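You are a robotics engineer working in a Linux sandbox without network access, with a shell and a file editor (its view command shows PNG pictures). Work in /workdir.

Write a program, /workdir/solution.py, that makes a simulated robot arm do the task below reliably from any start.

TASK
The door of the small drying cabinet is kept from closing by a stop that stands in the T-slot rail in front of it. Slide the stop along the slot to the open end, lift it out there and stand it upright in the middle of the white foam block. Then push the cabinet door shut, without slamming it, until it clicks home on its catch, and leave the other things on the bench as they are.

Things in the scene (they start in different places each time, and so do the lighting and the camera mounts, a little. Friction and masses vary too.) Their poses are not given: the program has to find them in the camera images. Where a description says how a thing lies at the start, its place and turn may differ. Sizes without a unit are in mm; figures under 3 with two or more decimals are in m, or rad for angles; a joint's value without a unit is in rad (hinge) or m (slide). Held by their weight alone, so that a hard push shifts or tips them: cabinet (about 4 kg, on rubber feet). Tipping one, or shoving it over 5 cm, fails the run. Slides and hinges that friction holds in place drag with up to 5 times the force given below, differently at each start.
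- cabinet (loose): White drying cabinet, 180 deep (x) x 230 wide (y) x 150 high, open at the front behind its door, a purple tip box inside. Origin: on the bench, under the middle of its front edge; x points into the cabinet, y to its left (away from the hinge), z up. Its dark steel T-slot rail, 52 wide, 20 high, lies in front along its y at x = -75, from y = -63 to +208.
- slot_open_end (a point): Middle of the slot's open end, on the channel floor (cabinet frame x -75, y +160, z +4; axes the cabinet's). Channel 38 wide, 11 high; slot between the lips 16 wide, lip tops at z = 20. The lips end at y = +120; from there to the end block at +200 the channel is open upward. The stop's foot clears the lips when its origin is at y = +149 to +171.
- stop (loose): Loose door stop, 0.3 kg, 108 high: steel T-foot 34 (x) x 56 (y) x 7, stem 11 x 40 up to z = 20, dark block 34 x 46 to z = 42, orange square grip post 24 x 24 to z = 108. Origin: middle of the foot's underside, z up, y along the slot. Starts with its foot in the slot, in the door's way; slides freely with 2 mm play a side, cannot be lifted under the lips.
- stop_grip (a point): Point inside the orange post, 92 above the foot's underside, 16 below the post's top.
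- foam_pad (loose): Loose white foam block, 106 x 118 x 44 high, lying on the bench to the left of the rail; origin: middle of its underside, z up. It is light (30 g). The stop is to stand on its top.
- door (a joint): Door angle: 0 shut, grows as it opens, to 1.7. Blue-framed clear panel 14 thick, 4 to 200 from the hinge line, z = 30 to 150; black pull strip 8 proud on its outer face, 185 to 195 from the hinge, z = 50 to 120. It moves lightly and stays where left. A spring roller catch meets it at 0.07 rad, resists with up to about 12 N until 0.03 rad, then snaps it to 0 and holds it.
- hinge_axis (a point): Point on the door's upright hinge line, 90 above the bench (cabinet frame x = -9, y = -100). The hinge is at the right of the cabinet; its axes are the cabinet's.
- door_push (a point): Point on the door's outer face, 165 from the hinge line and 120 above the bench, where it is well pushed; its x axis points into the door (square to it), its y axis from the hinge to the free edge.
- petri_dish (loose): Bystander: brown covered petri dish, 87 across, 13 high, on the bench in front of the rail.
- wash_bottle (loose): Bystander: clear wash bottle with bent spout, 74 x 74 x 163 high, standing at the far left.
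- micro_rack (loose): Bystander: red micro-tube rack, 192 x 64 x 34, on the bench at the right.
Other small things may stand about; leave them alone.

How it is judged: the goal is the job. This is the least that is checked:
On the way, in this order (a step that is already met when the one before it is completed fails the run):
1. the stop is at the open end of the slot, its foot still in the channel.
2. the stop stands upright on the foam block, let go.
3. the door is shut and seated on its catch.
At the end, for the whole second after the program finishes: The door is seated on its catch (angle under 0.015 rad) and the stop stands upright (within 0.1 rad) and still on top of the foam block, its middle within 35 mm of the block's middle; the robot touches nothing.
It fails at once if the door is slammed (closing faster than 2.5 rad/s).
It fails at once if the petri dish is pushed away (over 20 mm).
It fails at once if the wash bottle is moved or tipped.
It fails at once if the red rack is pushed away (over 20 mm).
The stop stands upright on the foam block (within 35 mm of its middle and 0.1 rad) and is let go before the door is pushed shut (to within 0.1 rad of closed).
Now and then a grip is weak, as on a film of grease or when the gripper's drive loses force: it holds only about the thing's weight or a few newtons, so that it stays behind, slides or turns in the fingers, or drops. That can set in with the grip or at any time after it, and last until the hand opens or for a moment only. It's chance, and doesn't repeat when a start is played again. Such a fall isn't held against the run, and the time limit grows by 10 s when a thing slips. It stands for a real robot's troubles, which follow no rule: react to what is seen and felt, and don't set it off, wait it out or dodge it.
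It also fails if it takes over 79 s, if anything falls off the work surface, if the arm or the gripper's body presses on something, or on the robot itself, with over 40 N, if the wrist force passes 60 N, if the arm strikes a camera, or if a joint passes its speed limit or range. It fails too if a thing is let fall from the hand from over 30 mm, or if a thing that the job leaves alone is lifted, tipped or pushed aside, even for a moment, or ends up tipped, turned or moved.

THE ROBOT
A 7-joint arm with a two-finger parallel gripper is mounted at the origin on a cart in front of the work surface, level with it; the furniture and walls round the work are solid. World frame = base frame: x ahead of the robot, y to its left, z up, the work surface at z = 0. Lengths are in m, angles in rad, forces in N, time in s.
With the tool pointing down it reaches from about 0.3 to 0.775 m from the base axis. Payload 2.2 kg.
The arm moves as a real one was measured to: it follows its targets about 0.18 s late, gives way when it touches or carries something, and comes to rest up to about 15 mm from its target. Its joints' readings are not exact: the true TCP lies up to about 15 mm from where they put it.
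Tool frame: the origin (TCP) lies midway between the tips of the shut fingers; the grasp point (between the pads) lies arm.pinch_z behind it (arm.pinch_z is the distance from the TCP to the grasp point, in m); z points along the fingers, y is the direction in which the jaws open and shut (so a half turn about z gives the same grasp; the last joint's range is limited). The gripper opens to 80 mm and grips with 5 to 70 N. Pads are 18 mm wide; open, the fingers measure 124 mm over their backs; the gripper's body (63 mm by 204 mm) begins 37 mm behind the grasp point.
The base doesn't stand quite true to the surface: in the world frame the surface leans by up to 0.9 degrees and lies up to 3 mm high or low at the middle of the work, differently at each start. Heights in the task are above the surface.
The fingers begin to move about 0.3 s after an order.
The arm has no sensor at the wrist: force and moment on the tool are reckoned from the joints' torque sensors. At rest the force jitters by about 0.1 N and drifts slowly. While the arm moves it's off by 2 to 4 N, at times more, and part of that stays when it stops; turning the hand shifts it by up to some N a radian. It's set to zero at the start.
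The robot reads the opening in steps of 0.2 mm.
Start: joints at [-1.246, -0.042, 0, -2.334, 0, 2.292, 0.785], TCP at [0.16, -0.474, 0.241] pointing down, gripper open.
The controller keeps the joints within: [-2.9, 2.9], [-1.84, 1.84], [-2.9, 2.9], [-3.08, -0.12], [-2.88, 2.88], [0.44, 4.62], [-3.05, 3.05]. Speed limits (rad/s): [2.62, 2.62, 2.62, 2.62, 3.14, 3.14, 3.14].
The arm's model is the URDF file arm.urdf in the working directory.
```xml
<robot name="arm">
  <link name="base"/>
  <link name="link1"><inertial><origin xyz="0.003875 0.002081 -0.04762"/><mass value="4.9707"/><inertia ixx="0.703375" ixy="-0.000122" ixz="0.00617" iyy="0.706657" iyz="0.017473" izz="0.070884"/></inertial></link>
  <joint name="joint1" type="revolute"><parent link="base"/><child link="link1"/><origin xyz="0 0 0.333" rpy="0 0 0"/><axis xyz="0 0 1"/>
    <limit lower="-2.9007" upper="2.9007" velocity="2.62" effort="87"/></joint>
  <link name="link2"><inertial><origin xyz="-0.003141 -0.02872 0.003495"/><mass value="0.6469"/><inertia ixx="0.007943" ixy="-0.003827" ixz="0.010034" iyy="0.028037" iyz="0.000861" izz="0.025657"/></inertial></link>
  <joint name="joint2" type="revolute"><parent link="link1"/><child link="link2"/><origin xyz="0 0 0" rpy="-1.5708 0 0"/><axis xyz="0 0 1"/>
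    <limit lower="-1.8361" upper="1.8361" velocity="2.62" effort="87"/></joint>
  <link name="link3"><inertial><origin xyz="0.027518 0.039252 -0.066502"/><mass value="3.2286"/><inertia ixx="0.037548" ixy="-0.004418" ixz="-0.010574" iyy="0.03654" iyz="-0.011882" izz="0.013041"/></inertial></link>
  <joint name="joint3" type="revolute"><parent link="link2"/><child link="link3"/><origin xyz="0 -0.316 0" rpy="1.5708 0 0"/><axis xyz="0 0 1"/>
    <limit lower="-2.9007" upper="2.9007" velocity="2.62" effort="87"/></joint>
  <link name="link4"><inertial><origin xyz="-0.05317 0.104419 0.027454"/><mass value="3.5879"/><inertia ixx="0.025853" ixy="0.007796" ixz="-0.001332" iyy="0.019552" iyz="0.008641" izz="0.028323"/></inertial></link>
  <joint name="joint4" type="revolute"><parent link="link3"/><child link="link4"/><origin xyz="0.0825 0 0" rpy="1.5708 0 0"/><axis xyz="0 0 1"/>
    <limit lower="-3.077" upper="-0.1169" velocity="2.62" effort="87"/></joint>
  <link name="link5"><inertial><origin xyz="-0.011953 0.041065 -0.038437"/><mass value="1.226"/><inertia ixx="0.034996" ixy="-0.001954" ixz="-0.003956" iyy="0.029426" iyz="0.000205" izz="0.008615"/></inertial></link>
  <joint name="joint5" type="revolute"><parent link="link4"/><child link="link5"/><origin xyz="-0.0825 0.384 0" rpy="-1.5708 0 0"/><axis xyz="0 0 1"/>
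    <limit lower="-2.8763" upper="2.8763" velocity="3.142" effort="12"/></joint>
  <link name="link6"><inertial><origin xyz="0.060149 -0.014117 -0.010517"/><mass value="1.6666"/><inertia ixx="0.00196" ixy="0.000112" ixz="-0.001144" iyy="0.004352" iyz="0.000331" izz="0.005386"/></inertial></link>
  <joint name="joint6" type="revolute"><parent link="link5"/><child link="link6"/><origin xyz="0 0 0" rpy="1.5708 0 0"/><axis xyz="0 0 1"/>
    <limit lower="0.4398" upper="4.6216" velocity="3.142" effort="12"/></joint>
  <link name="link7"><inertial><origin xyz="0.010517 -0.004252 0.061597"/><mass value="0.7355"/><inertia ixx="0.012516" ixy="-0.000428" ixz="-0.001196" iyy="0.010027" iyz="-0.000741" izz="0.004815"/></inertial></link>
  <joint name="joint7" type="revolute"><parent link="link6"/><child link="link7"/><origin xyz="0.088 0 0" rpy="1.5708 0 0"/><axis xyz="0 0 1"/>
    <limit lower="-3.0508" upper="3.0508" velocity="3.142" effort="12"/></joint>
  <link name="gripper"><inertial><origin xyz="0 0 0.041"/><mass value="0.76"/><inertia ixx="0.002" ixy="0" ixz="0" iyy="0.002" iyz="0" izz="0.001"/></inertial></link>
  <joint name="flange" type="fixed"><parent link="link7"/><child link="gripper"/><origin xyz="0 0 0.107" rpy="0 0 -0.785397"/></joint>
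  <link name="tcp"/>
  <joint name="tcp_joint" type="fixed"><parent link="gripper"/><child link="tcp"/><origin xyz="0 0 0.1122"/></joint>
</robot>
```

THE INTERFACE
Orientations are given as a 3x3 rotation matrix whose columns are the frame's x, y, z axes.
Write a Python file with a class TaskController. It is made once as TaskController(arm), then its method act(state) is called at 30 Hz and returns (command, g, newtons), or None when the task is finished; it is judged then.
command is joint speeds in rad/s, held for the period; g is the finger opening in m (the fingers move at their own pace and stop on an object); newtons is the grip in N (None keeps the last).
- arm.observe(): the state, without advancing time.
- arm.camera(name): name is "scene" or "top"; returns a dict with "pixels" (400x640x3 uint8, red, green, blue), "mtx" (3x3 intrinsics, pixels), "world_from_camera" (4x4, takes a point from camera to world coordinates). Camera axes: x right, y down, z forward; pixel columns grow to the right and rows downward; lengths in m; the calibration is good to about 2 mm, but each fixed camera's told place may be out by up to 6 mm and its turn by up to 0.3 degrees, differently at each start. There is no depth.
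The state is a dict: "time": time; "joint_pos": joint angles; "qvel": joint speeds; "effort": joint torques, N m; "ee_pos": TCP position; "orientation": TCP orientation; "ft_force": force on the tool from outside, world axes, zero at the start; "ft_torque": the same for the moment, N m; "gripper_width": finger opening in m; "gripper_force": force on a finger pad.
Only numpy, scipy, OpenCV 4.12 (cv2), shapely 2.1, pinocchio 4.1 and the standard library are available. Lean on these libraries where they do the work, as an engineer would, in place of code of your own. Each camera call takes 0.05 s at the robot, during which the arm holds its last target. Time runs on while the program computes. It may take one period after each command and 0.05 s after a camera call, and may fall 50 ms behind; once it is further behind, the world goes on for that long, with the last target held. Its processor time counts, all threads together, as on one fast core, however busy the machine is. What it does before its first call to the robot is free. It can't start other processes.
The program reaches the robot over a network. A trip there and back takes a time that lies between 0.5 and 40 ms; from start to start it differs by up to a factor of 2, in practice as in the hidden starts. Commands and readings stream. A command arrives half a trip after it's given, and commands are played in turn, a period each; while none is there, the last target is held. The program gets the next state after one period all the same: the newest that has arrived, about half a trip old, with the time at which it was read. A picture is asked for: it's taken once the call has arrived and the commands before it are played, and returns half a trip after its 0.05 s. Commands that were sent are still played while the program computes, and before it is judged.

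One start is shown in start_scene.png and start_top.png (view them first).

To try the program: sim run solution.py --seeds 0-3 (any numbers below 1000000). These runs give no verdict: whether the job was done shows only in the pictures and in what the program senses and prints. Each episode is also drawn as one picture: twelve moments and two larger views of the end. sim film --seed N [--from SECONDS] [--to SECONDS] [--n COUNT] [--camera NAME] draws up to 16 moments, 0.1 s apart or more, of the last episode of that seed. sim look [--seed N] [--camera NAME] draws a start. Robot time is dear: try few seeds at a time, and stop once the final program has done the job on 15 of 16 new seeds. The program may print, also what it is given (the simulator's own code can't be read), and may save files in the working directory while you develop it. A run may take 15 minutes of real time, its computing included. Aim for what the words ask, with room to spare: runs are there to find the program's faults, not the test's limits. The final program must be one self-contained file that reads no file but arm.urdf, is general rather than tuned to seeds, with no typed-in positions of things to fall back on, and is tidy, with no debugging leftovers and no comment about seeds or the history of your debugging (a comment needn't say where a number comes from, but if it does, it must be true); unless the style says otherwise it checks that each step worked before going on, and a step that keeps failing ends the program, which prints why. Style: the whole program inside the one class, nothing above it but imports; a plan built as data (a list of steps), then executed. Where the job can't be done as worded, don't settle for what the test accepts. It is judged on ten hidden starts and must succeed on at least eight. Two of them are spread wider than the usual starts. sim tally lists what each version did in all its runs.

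View /workdir/start_scene.png

View /workdir/start_top.png

```bash
cd /workdir; ls -la; sim --help; sim run --help; sim look --help; sim film --help; nproc; python3 -V
```

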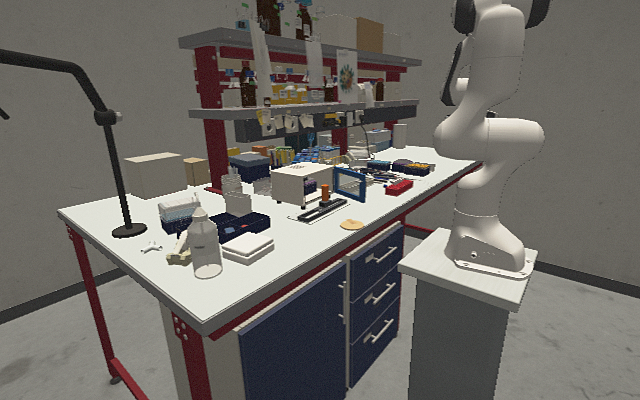

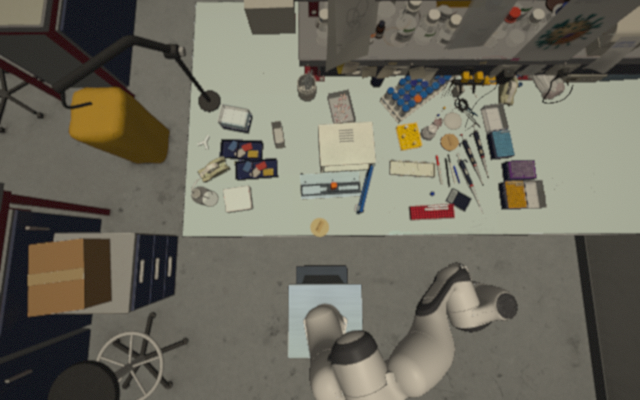

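```text
total 784
drwxr-xr-x  3 agent agent   4096 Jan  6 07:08 .
drwxr-xr-x 23 root  root    4096 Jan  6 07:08 ..
-rw-r--r--  1 agent agent   3568 Jan  1  1970 arm.urdf
drwxr-xr-x  2 agent agent   4096 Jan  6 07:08 pics
-rw-r--r--  1 agent agent 450524 Jan  1  1970 start_scene.png
-rw-r--r--  1 agent agent 334202 Jan  1  1970 start_top.png
usage: sim [-h] {run,look,film,tally} ...

positional arguments:
  {run,look,film,tally}

options:
  -h, --help            show this help message and exit
usage: sim run [-h] [--seeds SEEDS] [--film] program

positional arguments:
  program

options:
  -h, --help     show this help message and exit
  --seeds SEEDS
  --film
usage: sim look [-h] [--seed SEED] [--camera CAMERA]

options:
  -h, --help       show this help message and exit
  --seed SEED
  --camera CAMERA
usage: sim film [-h] [--seed SEED] [--from START] [--to STOP] [--n N]
                [--camera CAMERA]

options:
  -h, --help       show this help message and exit
  --seed SEED
  --from START
  --to STOP
  --n N
  --camera CAMERA
4
Python 3.13.15
```

```bash
cd /workdir; ls pics; cat > z.py <<'E'
import cv2
a=cv2.imread('start_scene.png');b=cv2.imread('start_top.png');print(a.shape,b.shape)
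cv2.imwrite('pics/zs.png',cv2.resize(a[140:290,180:420],None,fx=6,fy=6,interpolation=cv2.INTER_CUBIC))
cv2.imwrite('pics/zt.png',cv2.resize(b[100:250,180:420],None,fx=6,fy=6,interpolation=cv2.INTER_CUBIC))
E
python3 z.py; sim look --seed 1; sim tally; cat arm.urdf | head -5
```

View /workdir/pics/zs.png

View /workdir/pics/zt.png

```text
(400, 640, 3) (400, 640, 3)
picture: /workdir/pics/look_1.png
no runs yet
<robot name="arm">
  <link name="base"/>
  <link name="link1"><inertial><origin xyz="0.003875 0.002081 -0.04762"/><mass value="4.9707"/><inertia ixx="0.703375" ixy="-0.000122" ixz="0.00617" iyy="0.706657" iyz="0.017473" izz="0.070884"/></inertial></link>
  <joint name="joint1" type="revolute"><parent link="base"/><child link="link1"/><origin xyz="0 0 0.333" rpy="0 0 0"/><axis xyz="0 0 1"/>
    <limit lower="-2.9007" upper="2.9007" velocity="2.62" effort="87"/></joint>
```

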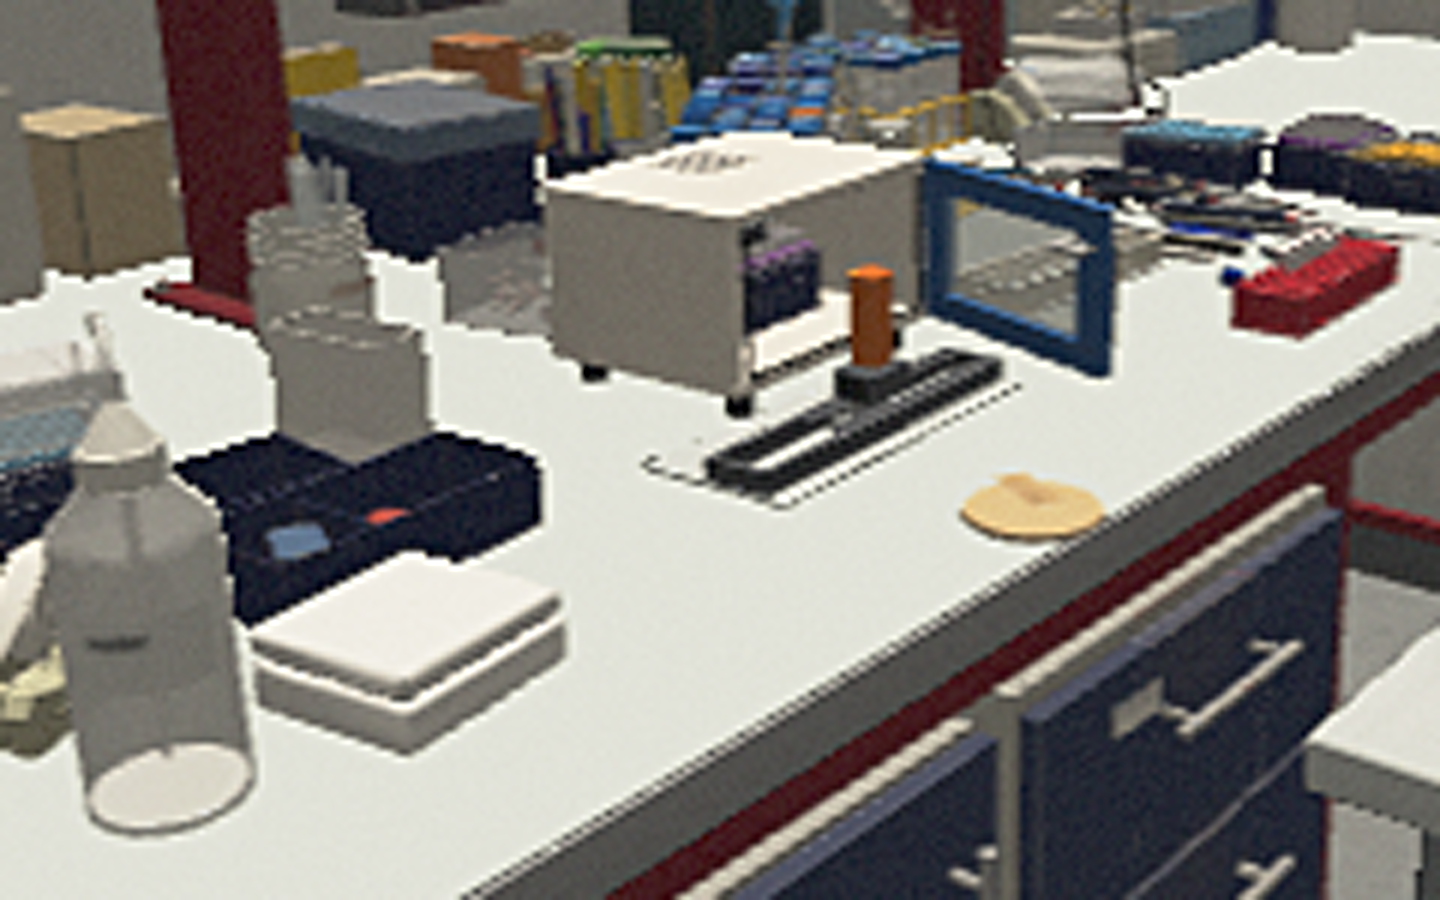

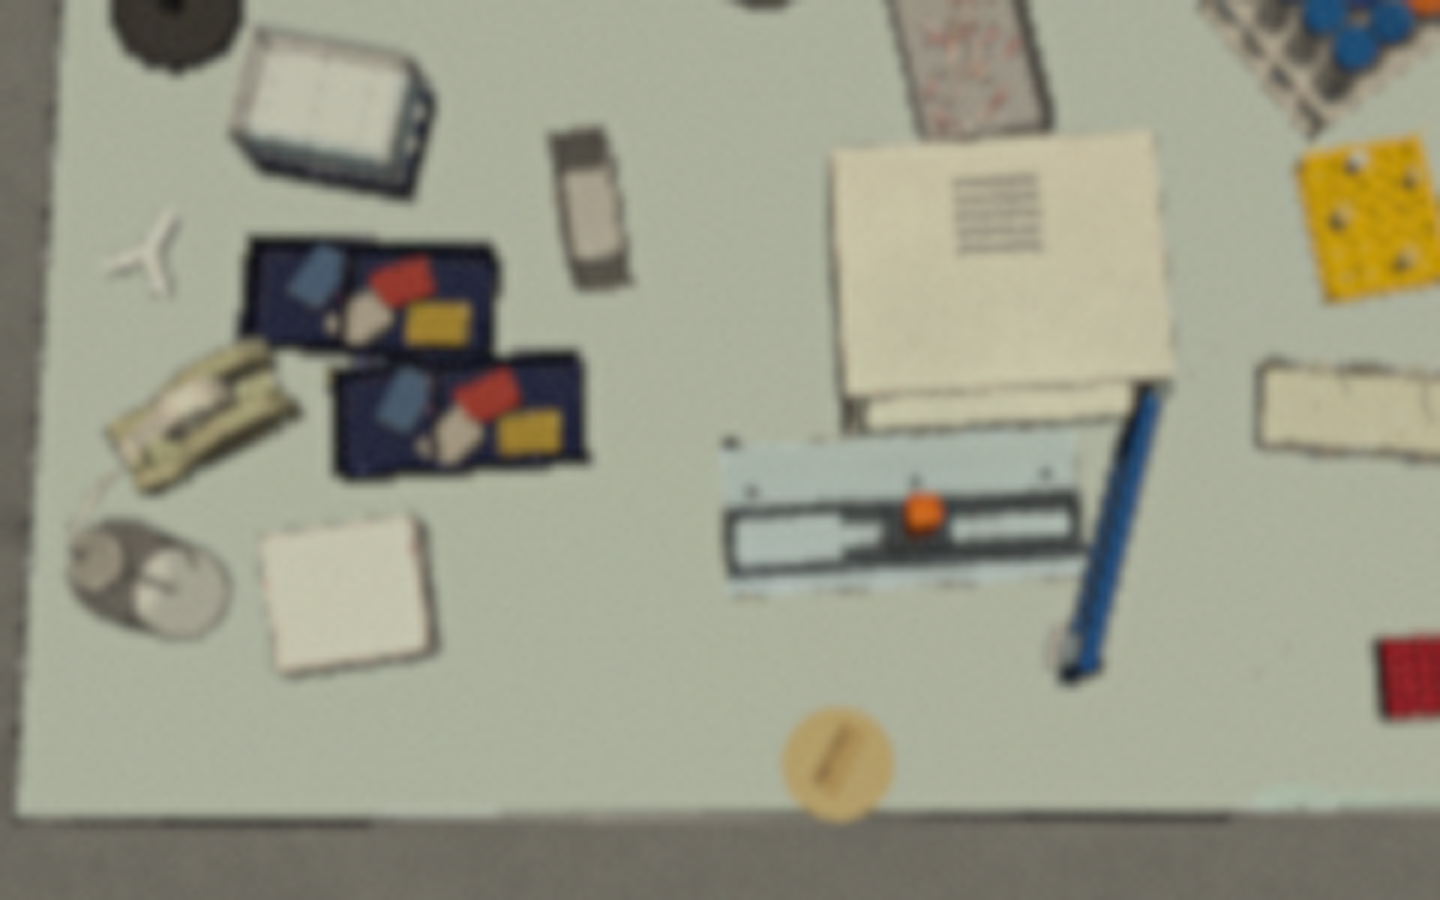

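```bash
cd /workdir; mkdir -p data; cat > cap.py <<'E'
import numpy as np, pickle, time, os
class TaskController:
    def __init__(s,arm): s.arm=arm
    def act(s,st):
        d={n:[s.arm.camera(n) for _ in range(3)] for n in('scene','top')}
        d['st']=st; d['pinch']=s.arm.pinch_z
        n='data/c%d.pkl'%(int(np.abs(d['top'][0]['world_from_camera'][:3,3]).sum()*1e7)%1000000)
        pickle.dump(d,open(n,'wb')); print('FILE',n, s.arm.pinch_z, [a for a in dir(s.arm) if a[0]!='_'])
        print(st)
        for n in('scene','top'): print(d[n][0]['mtx'],d[n][0]['world_from_camera'].round(3))
        return None
E
time sim run cap.py --seeds 0-1; ls data pics
```

View /workdir/pics/look_1.png

```text
seed 0: ran (1.6 s)
  peaks (forces smoothed over 0.04 s; joint_speed as a share of its limit): {'wrist_N': 0.06, 'joint_speed': 0.0}
  printed:
    FILE data/c38791.pkl 0.0088 ['PlanningError', 'camera', 'observe', 'pinch_z']
    {'time': 0.0, 'joint_pos': array([-1.24610344e+00, -4.28372856e-02,  1.06575856e-04, -2.33743755e+00,
           -1.75031481e-07,  2.29241509e+00,  7.85406418e-01]), 'qvel': array([-0.0023982 , -0.00098651, -0.00192961,  0.00014782,  0.00099304,
            0.0035757 ,  0.00083309]), 'effort': array([-7.33424564e-02, -2.66967671e+01, -1.01089826e-01,  2.10913543e+01,
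            4.67606611e-01,  2.36193377e+00,  2.03860907e-02]), 'ee_pos': array([ 0.15916817, -0.47269714,  0.24036787]), 'orientation': array([[ 3.19109063e-01, -9.47717739e-01, -7.01778261e-04],
           [-9.47715480e-01, -3.19109835e-01,  2.06941907e-03],
           [-2.18516951e-03,  4.71573923e-06, -9.99997613e-01]]), 'ft_force': array([0., 0., 0.]), 'ft_torque': array([-0.0014874 , -0.0009621 , -0.00223728]), 'gripper_force': 0.0, 'gripper_width': 0.080541}
    [[317.69816007   0.         323.14907121]
     [  0.         317.69816007 193.45579258]
     [  0.           0.           1.        ]] [[-0.78  -0.175  0.601 -0.194]
     [-0.625  0.264 -0.734  0.88 ]
     [-0.03  -0.948 -0.315  0.466]
     [ 0.     0.     0.     1.   ]]
    [[312.1000347    0.         314.48493501]
     [  0.         312.1000347  192.34113699]
     [  0.           0.           1.        ]] [[ 0.003 -0.99   0.14   0.366]
     [-1.    -0.002  0.007  0.037]
     [-0.006 -0.14  -0.99   1.401]
     [ 0.     0.     0.     1.   ]]
seed 1: ran (1.6 s)
  peaks (forces smoothed over 0.04 s; joint_speed as a share of its limit): {'wrist_N': 0.04, 'joint_speed': 0.0}
  printed:
    FILE data/c173777.pkl 0.0088 ['PlanningError', 'camera', 'observe', 'pinch_z']
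    {'time': 0.0, 'joint_pos': array([-1.24609942e+00, -4.28344854e-02,  1.00785251e-04, -2.33744194e+00,
            1.20808884e-06,  2.29242414e+00,  7.85398241e-01]), 'qvel': array([-0.00193618, -0.00024639,  0.00275281,  0.0015049 ,  0.00131601,
            0.00204866,  0.00110113]), 'effort': array([ 3.21927740e-01, -2.67945806e+01,  3.05424515e-01,  2.10474778e+01,
            4.67601063e-01,  2.35523832e+00,  2.02263736e-02]), 'ee_pos': array([ 0.15916747, -0.47269729,  0.24036538]), 'orientation': array([[ 3.19114275e-01, -9.47715986e-01, -6.99960857e-04],
           [-9.47713729e-01, -3.19115043e-01,  2.06806562e-03],
           [-2.18330688e-03,  3.41325435e-06, -9.99997617e-01]]), 'ft_force': array([0., 0., 0.]), 'ft_torque': array([ 0.00220777, -0.00505128,  0.00149447]), 'gripper_force': 0.0, 'gripper_width': 0.080541}
    [[317.69816007   0.         323.14907121]
     [  0.         317.69816007 193.45579258]
     [  0.           0.           1.        ]] [[-0.758 -0.212  0.616 -0.172]
     [-0.652  0.24  -0.72   0.903]
     [ 0.005 -0.947 -0.32   0.467]
     [ 0.     0.     0.     1.   ]]
    [[312.1000347    0.         314.48493501]
     [  0.         312.1000347  192.34113699]
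     [  0.           0.           1.        ]] [[-0.019 -0.994  0.103  0.383]
     [-1.     0.018 -0.007  0.039]
     [ 0.006 -0.103 -0.995  1.396]
     [ 0.     0.     0.     1.   ]]
2 run
data:
c173777.pkl
c38791.pkl

pics:
look_1.png
zs.png
zt.png

real	0m5.981s
user	0m0.026s
sys	0m0.004s
```

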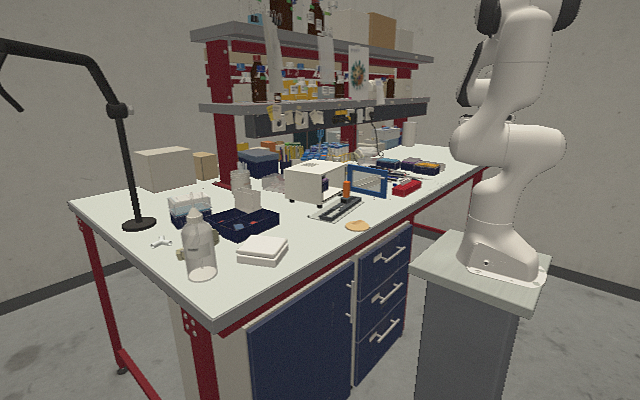

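```bash
cd /workdir; sed -i '/print(st)/d;/print(d\[n\]/d' cap.py; mv data/c38791.pkl data/s0.pkl; mv data/c173777.pkl data/s1.pkl
sim run cap.py --seeds 2-19 > cap.log; python3 - <<'E'
import re,os
s=None
for l in open('cap.log'):
    m=re.match(r'seed (\d+)',l)
    if m: s=m[1]
    m=re.search(r'FILE (\S+)',l)
    if m: os.rename(m[1],f'data/s{s}.pkl')
import pickle,cv2,numpy as np
T=[];S=[]
for i in range(20):
    d=pickle.load(open(f'data/s{i}.pkl','rb'))
    T.append(cv2.resize(d['top'][0]['pixels'][90:260,170:450,::-1],None,fx=1.7,fy=1.7,interpolation=cv2.INTER_CUBIC))
    S.append(cv2.resize(d['scene'][0]['pixels'][130:300,160:440,::-1],None,fx=1.7,fy=1.7,interpolation=cv2.INTER_CUBIC))
for n,L in(('T',T),('S',S)): cv2.imwrite(f'pics/all{n}.png',np.vstack([np.hstack(L[i:i+4]) for i in range(0,20,4)]))
E
```

View /workdir/pics/allT.png

View /workdir/pics/allS.png

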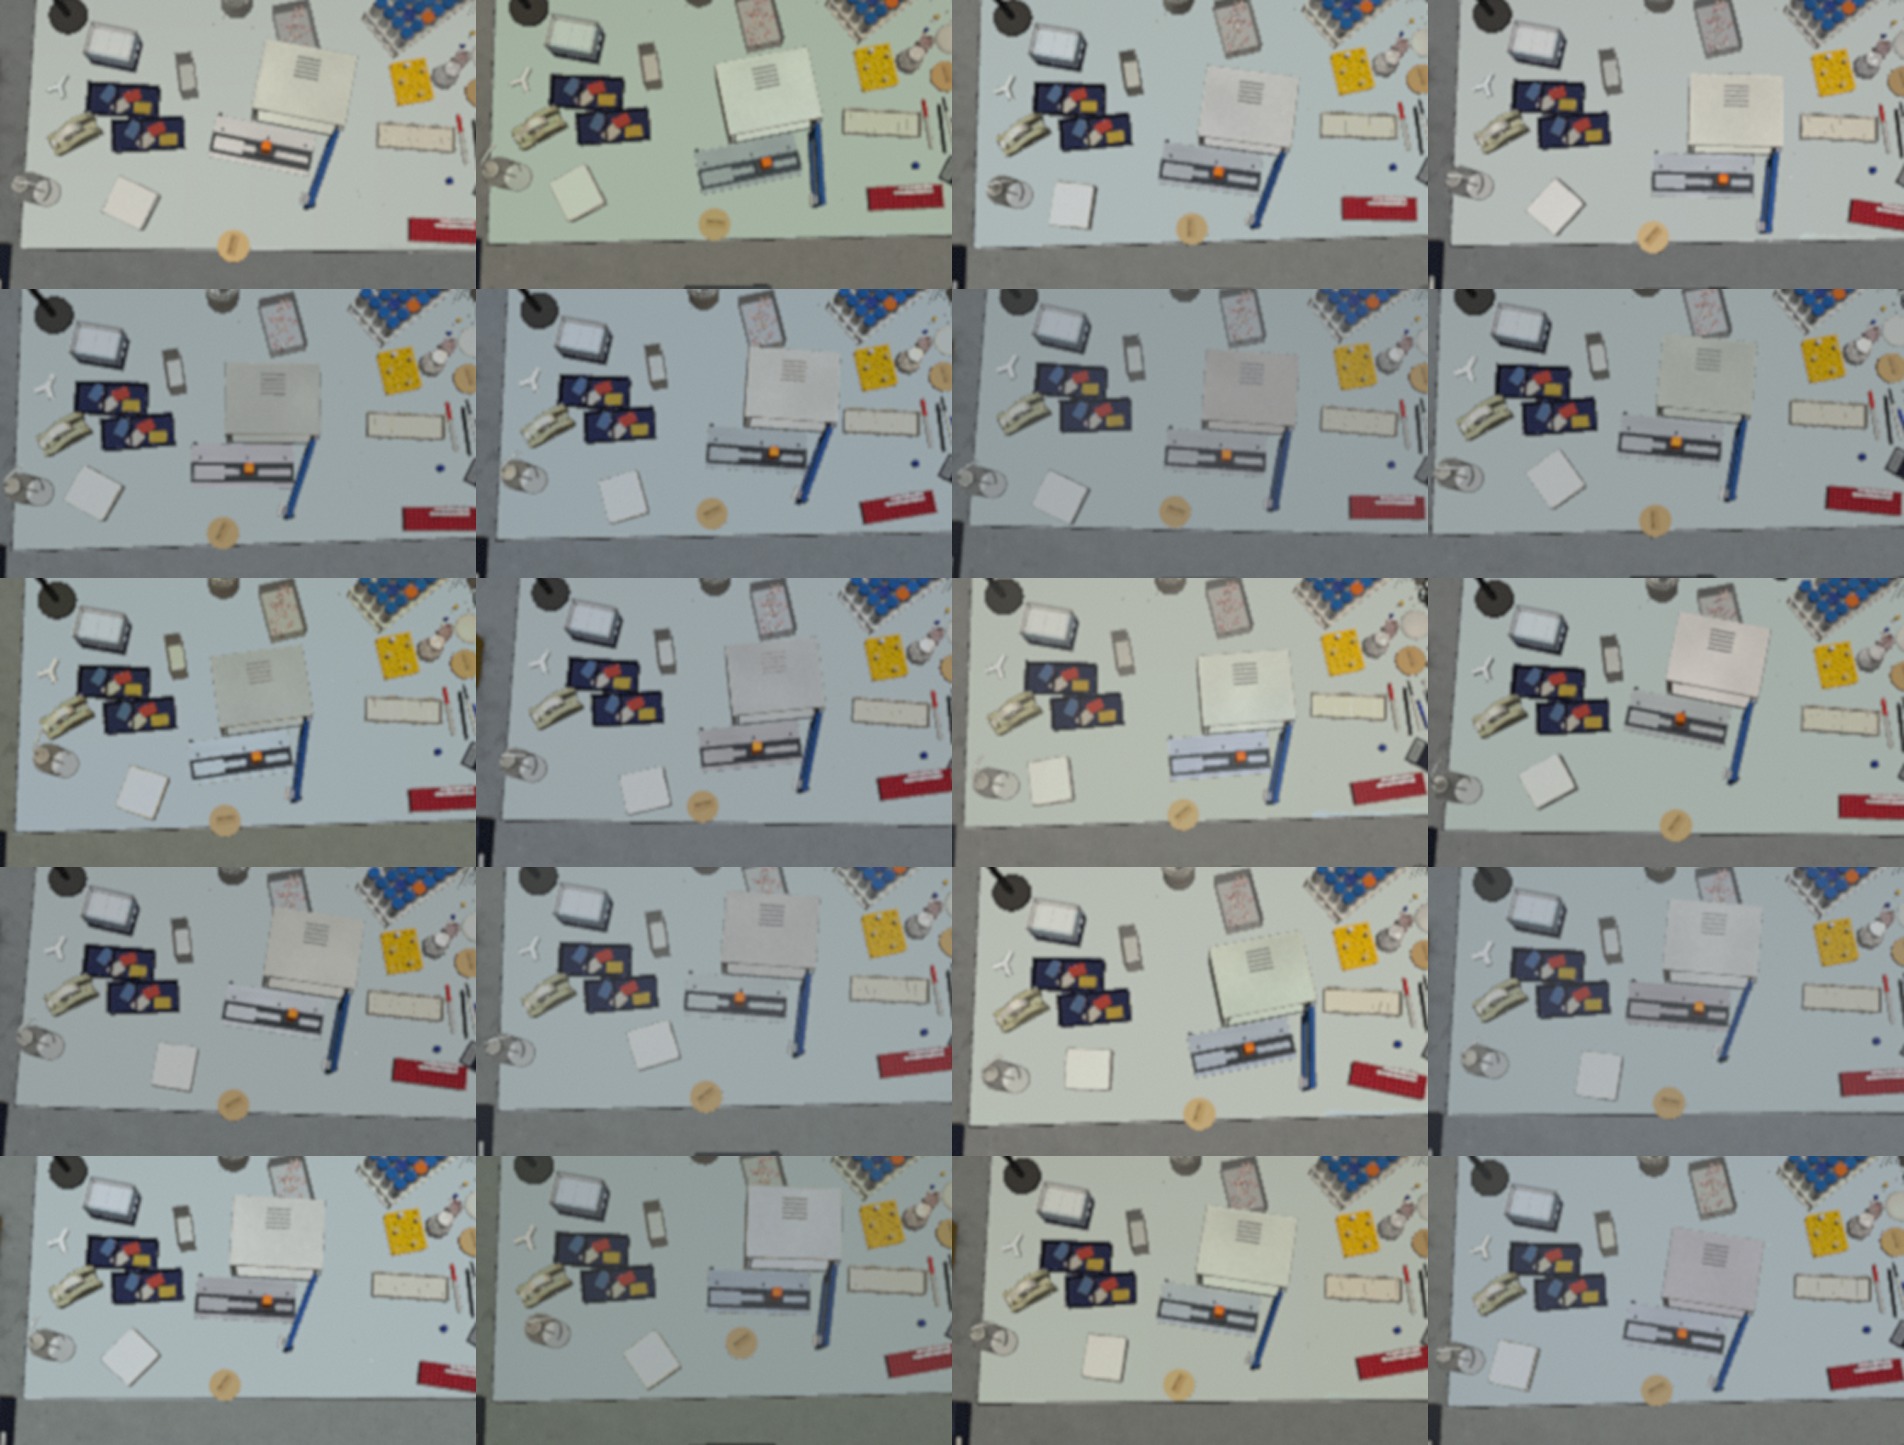

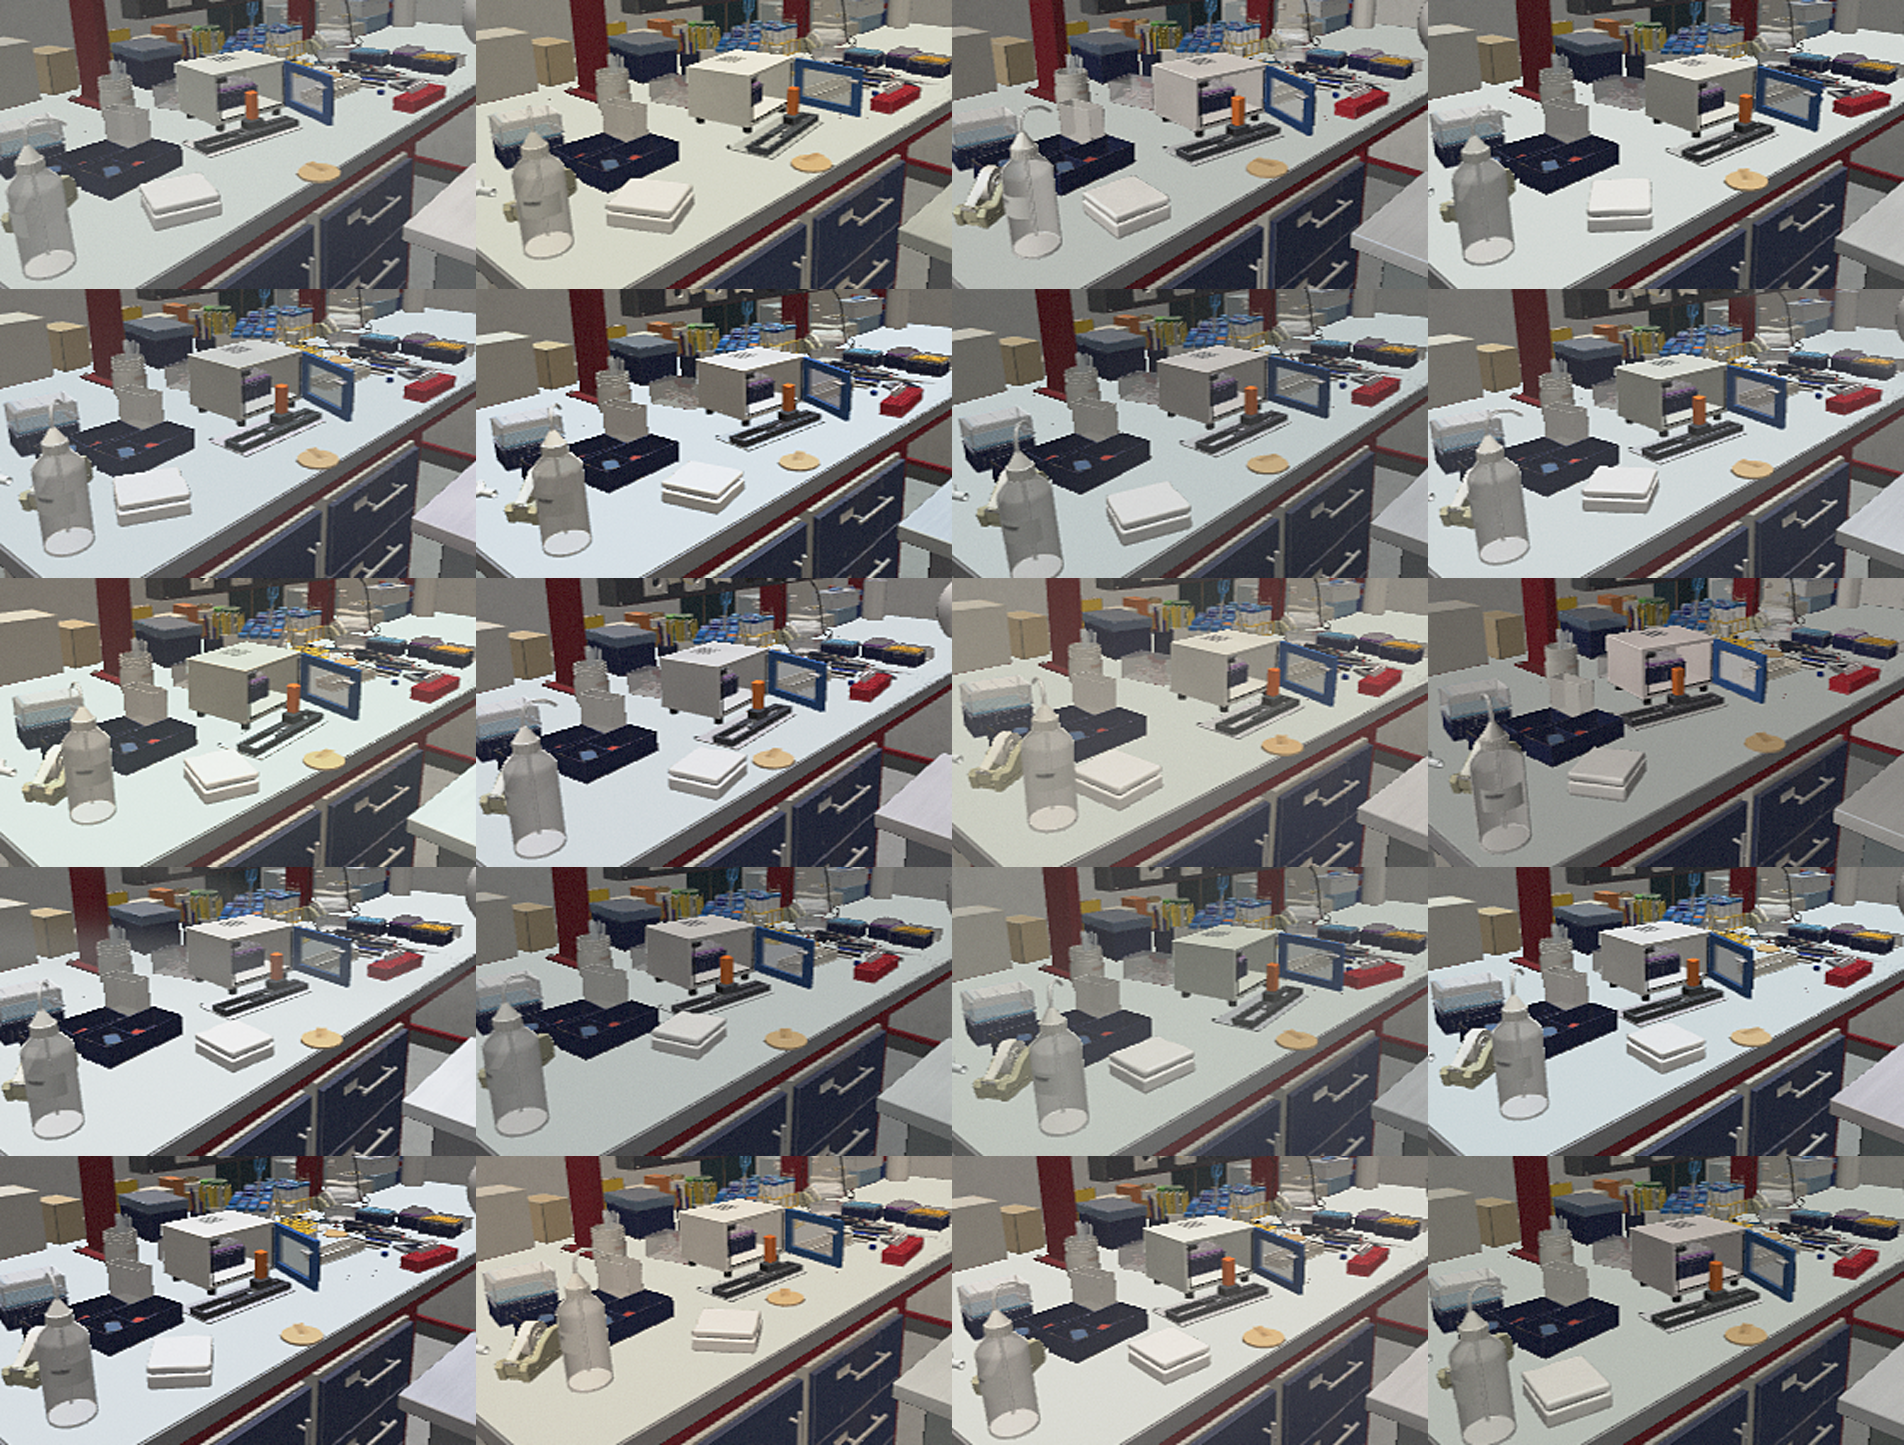

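```bash
cd /workdir; cat > v0.py <<'E'
import numpy as np,cv2,pickle
def load(i):
    d=pickle.load(open(f'data/s{i}.pkl','rb'));o={}
    for n in('top','scene'):
        c=d[n][0];o[n]=dict(img=np.mean([k['pixels'] for k in d[n]],0).astype('f4'),P=c['mtx']@np.linalg.inv(c['world_from_camera'])[:3])
    return o
def rect(v,z,x0,x1,y0,y1,res,img=None):
    H=v['P']@np.array([[0,-res,x1],[-res,0,y1],[0,0,z],[0,0,1]])
    return cv2.warpPerspective(v['img'] if img is None else img,H,(int((y1-y0)/res),int((x1-x0)/res)),flags=cv2.INTER_CUBIC|cv2.WARP_INVERSE_MAP)
if __name__=='__main__':
    R=[]
    for i in (0,6,10,17):
        o=load(i)
        R.append(np.hstack([rect(o['top'],.02,.3,.7,-.25,.65,.001),rect(o['scene'],.044,.3,.7,-.25,.65,.001)]))
        im=o['top']['img'];print(i,np.std(pickle.load(open(f'data/s{i}.pkl','rb'))['top'][0]['pixels']-im))
    cv2.imwrite('pics/r.png',np.vstack(R)[...,::-1].clip(0,255))
E
python3 v0.py
```

View /workdir/pics/r.png

```text
0 0.7630742
6 0.79629236
10 0.7093832
17 0.7748243
[ WARN:0@0.139] global loadsave.cpp:1063 imwrite_ Unsupported depth image for selected encoder is fallbacked to CV_8U.
```

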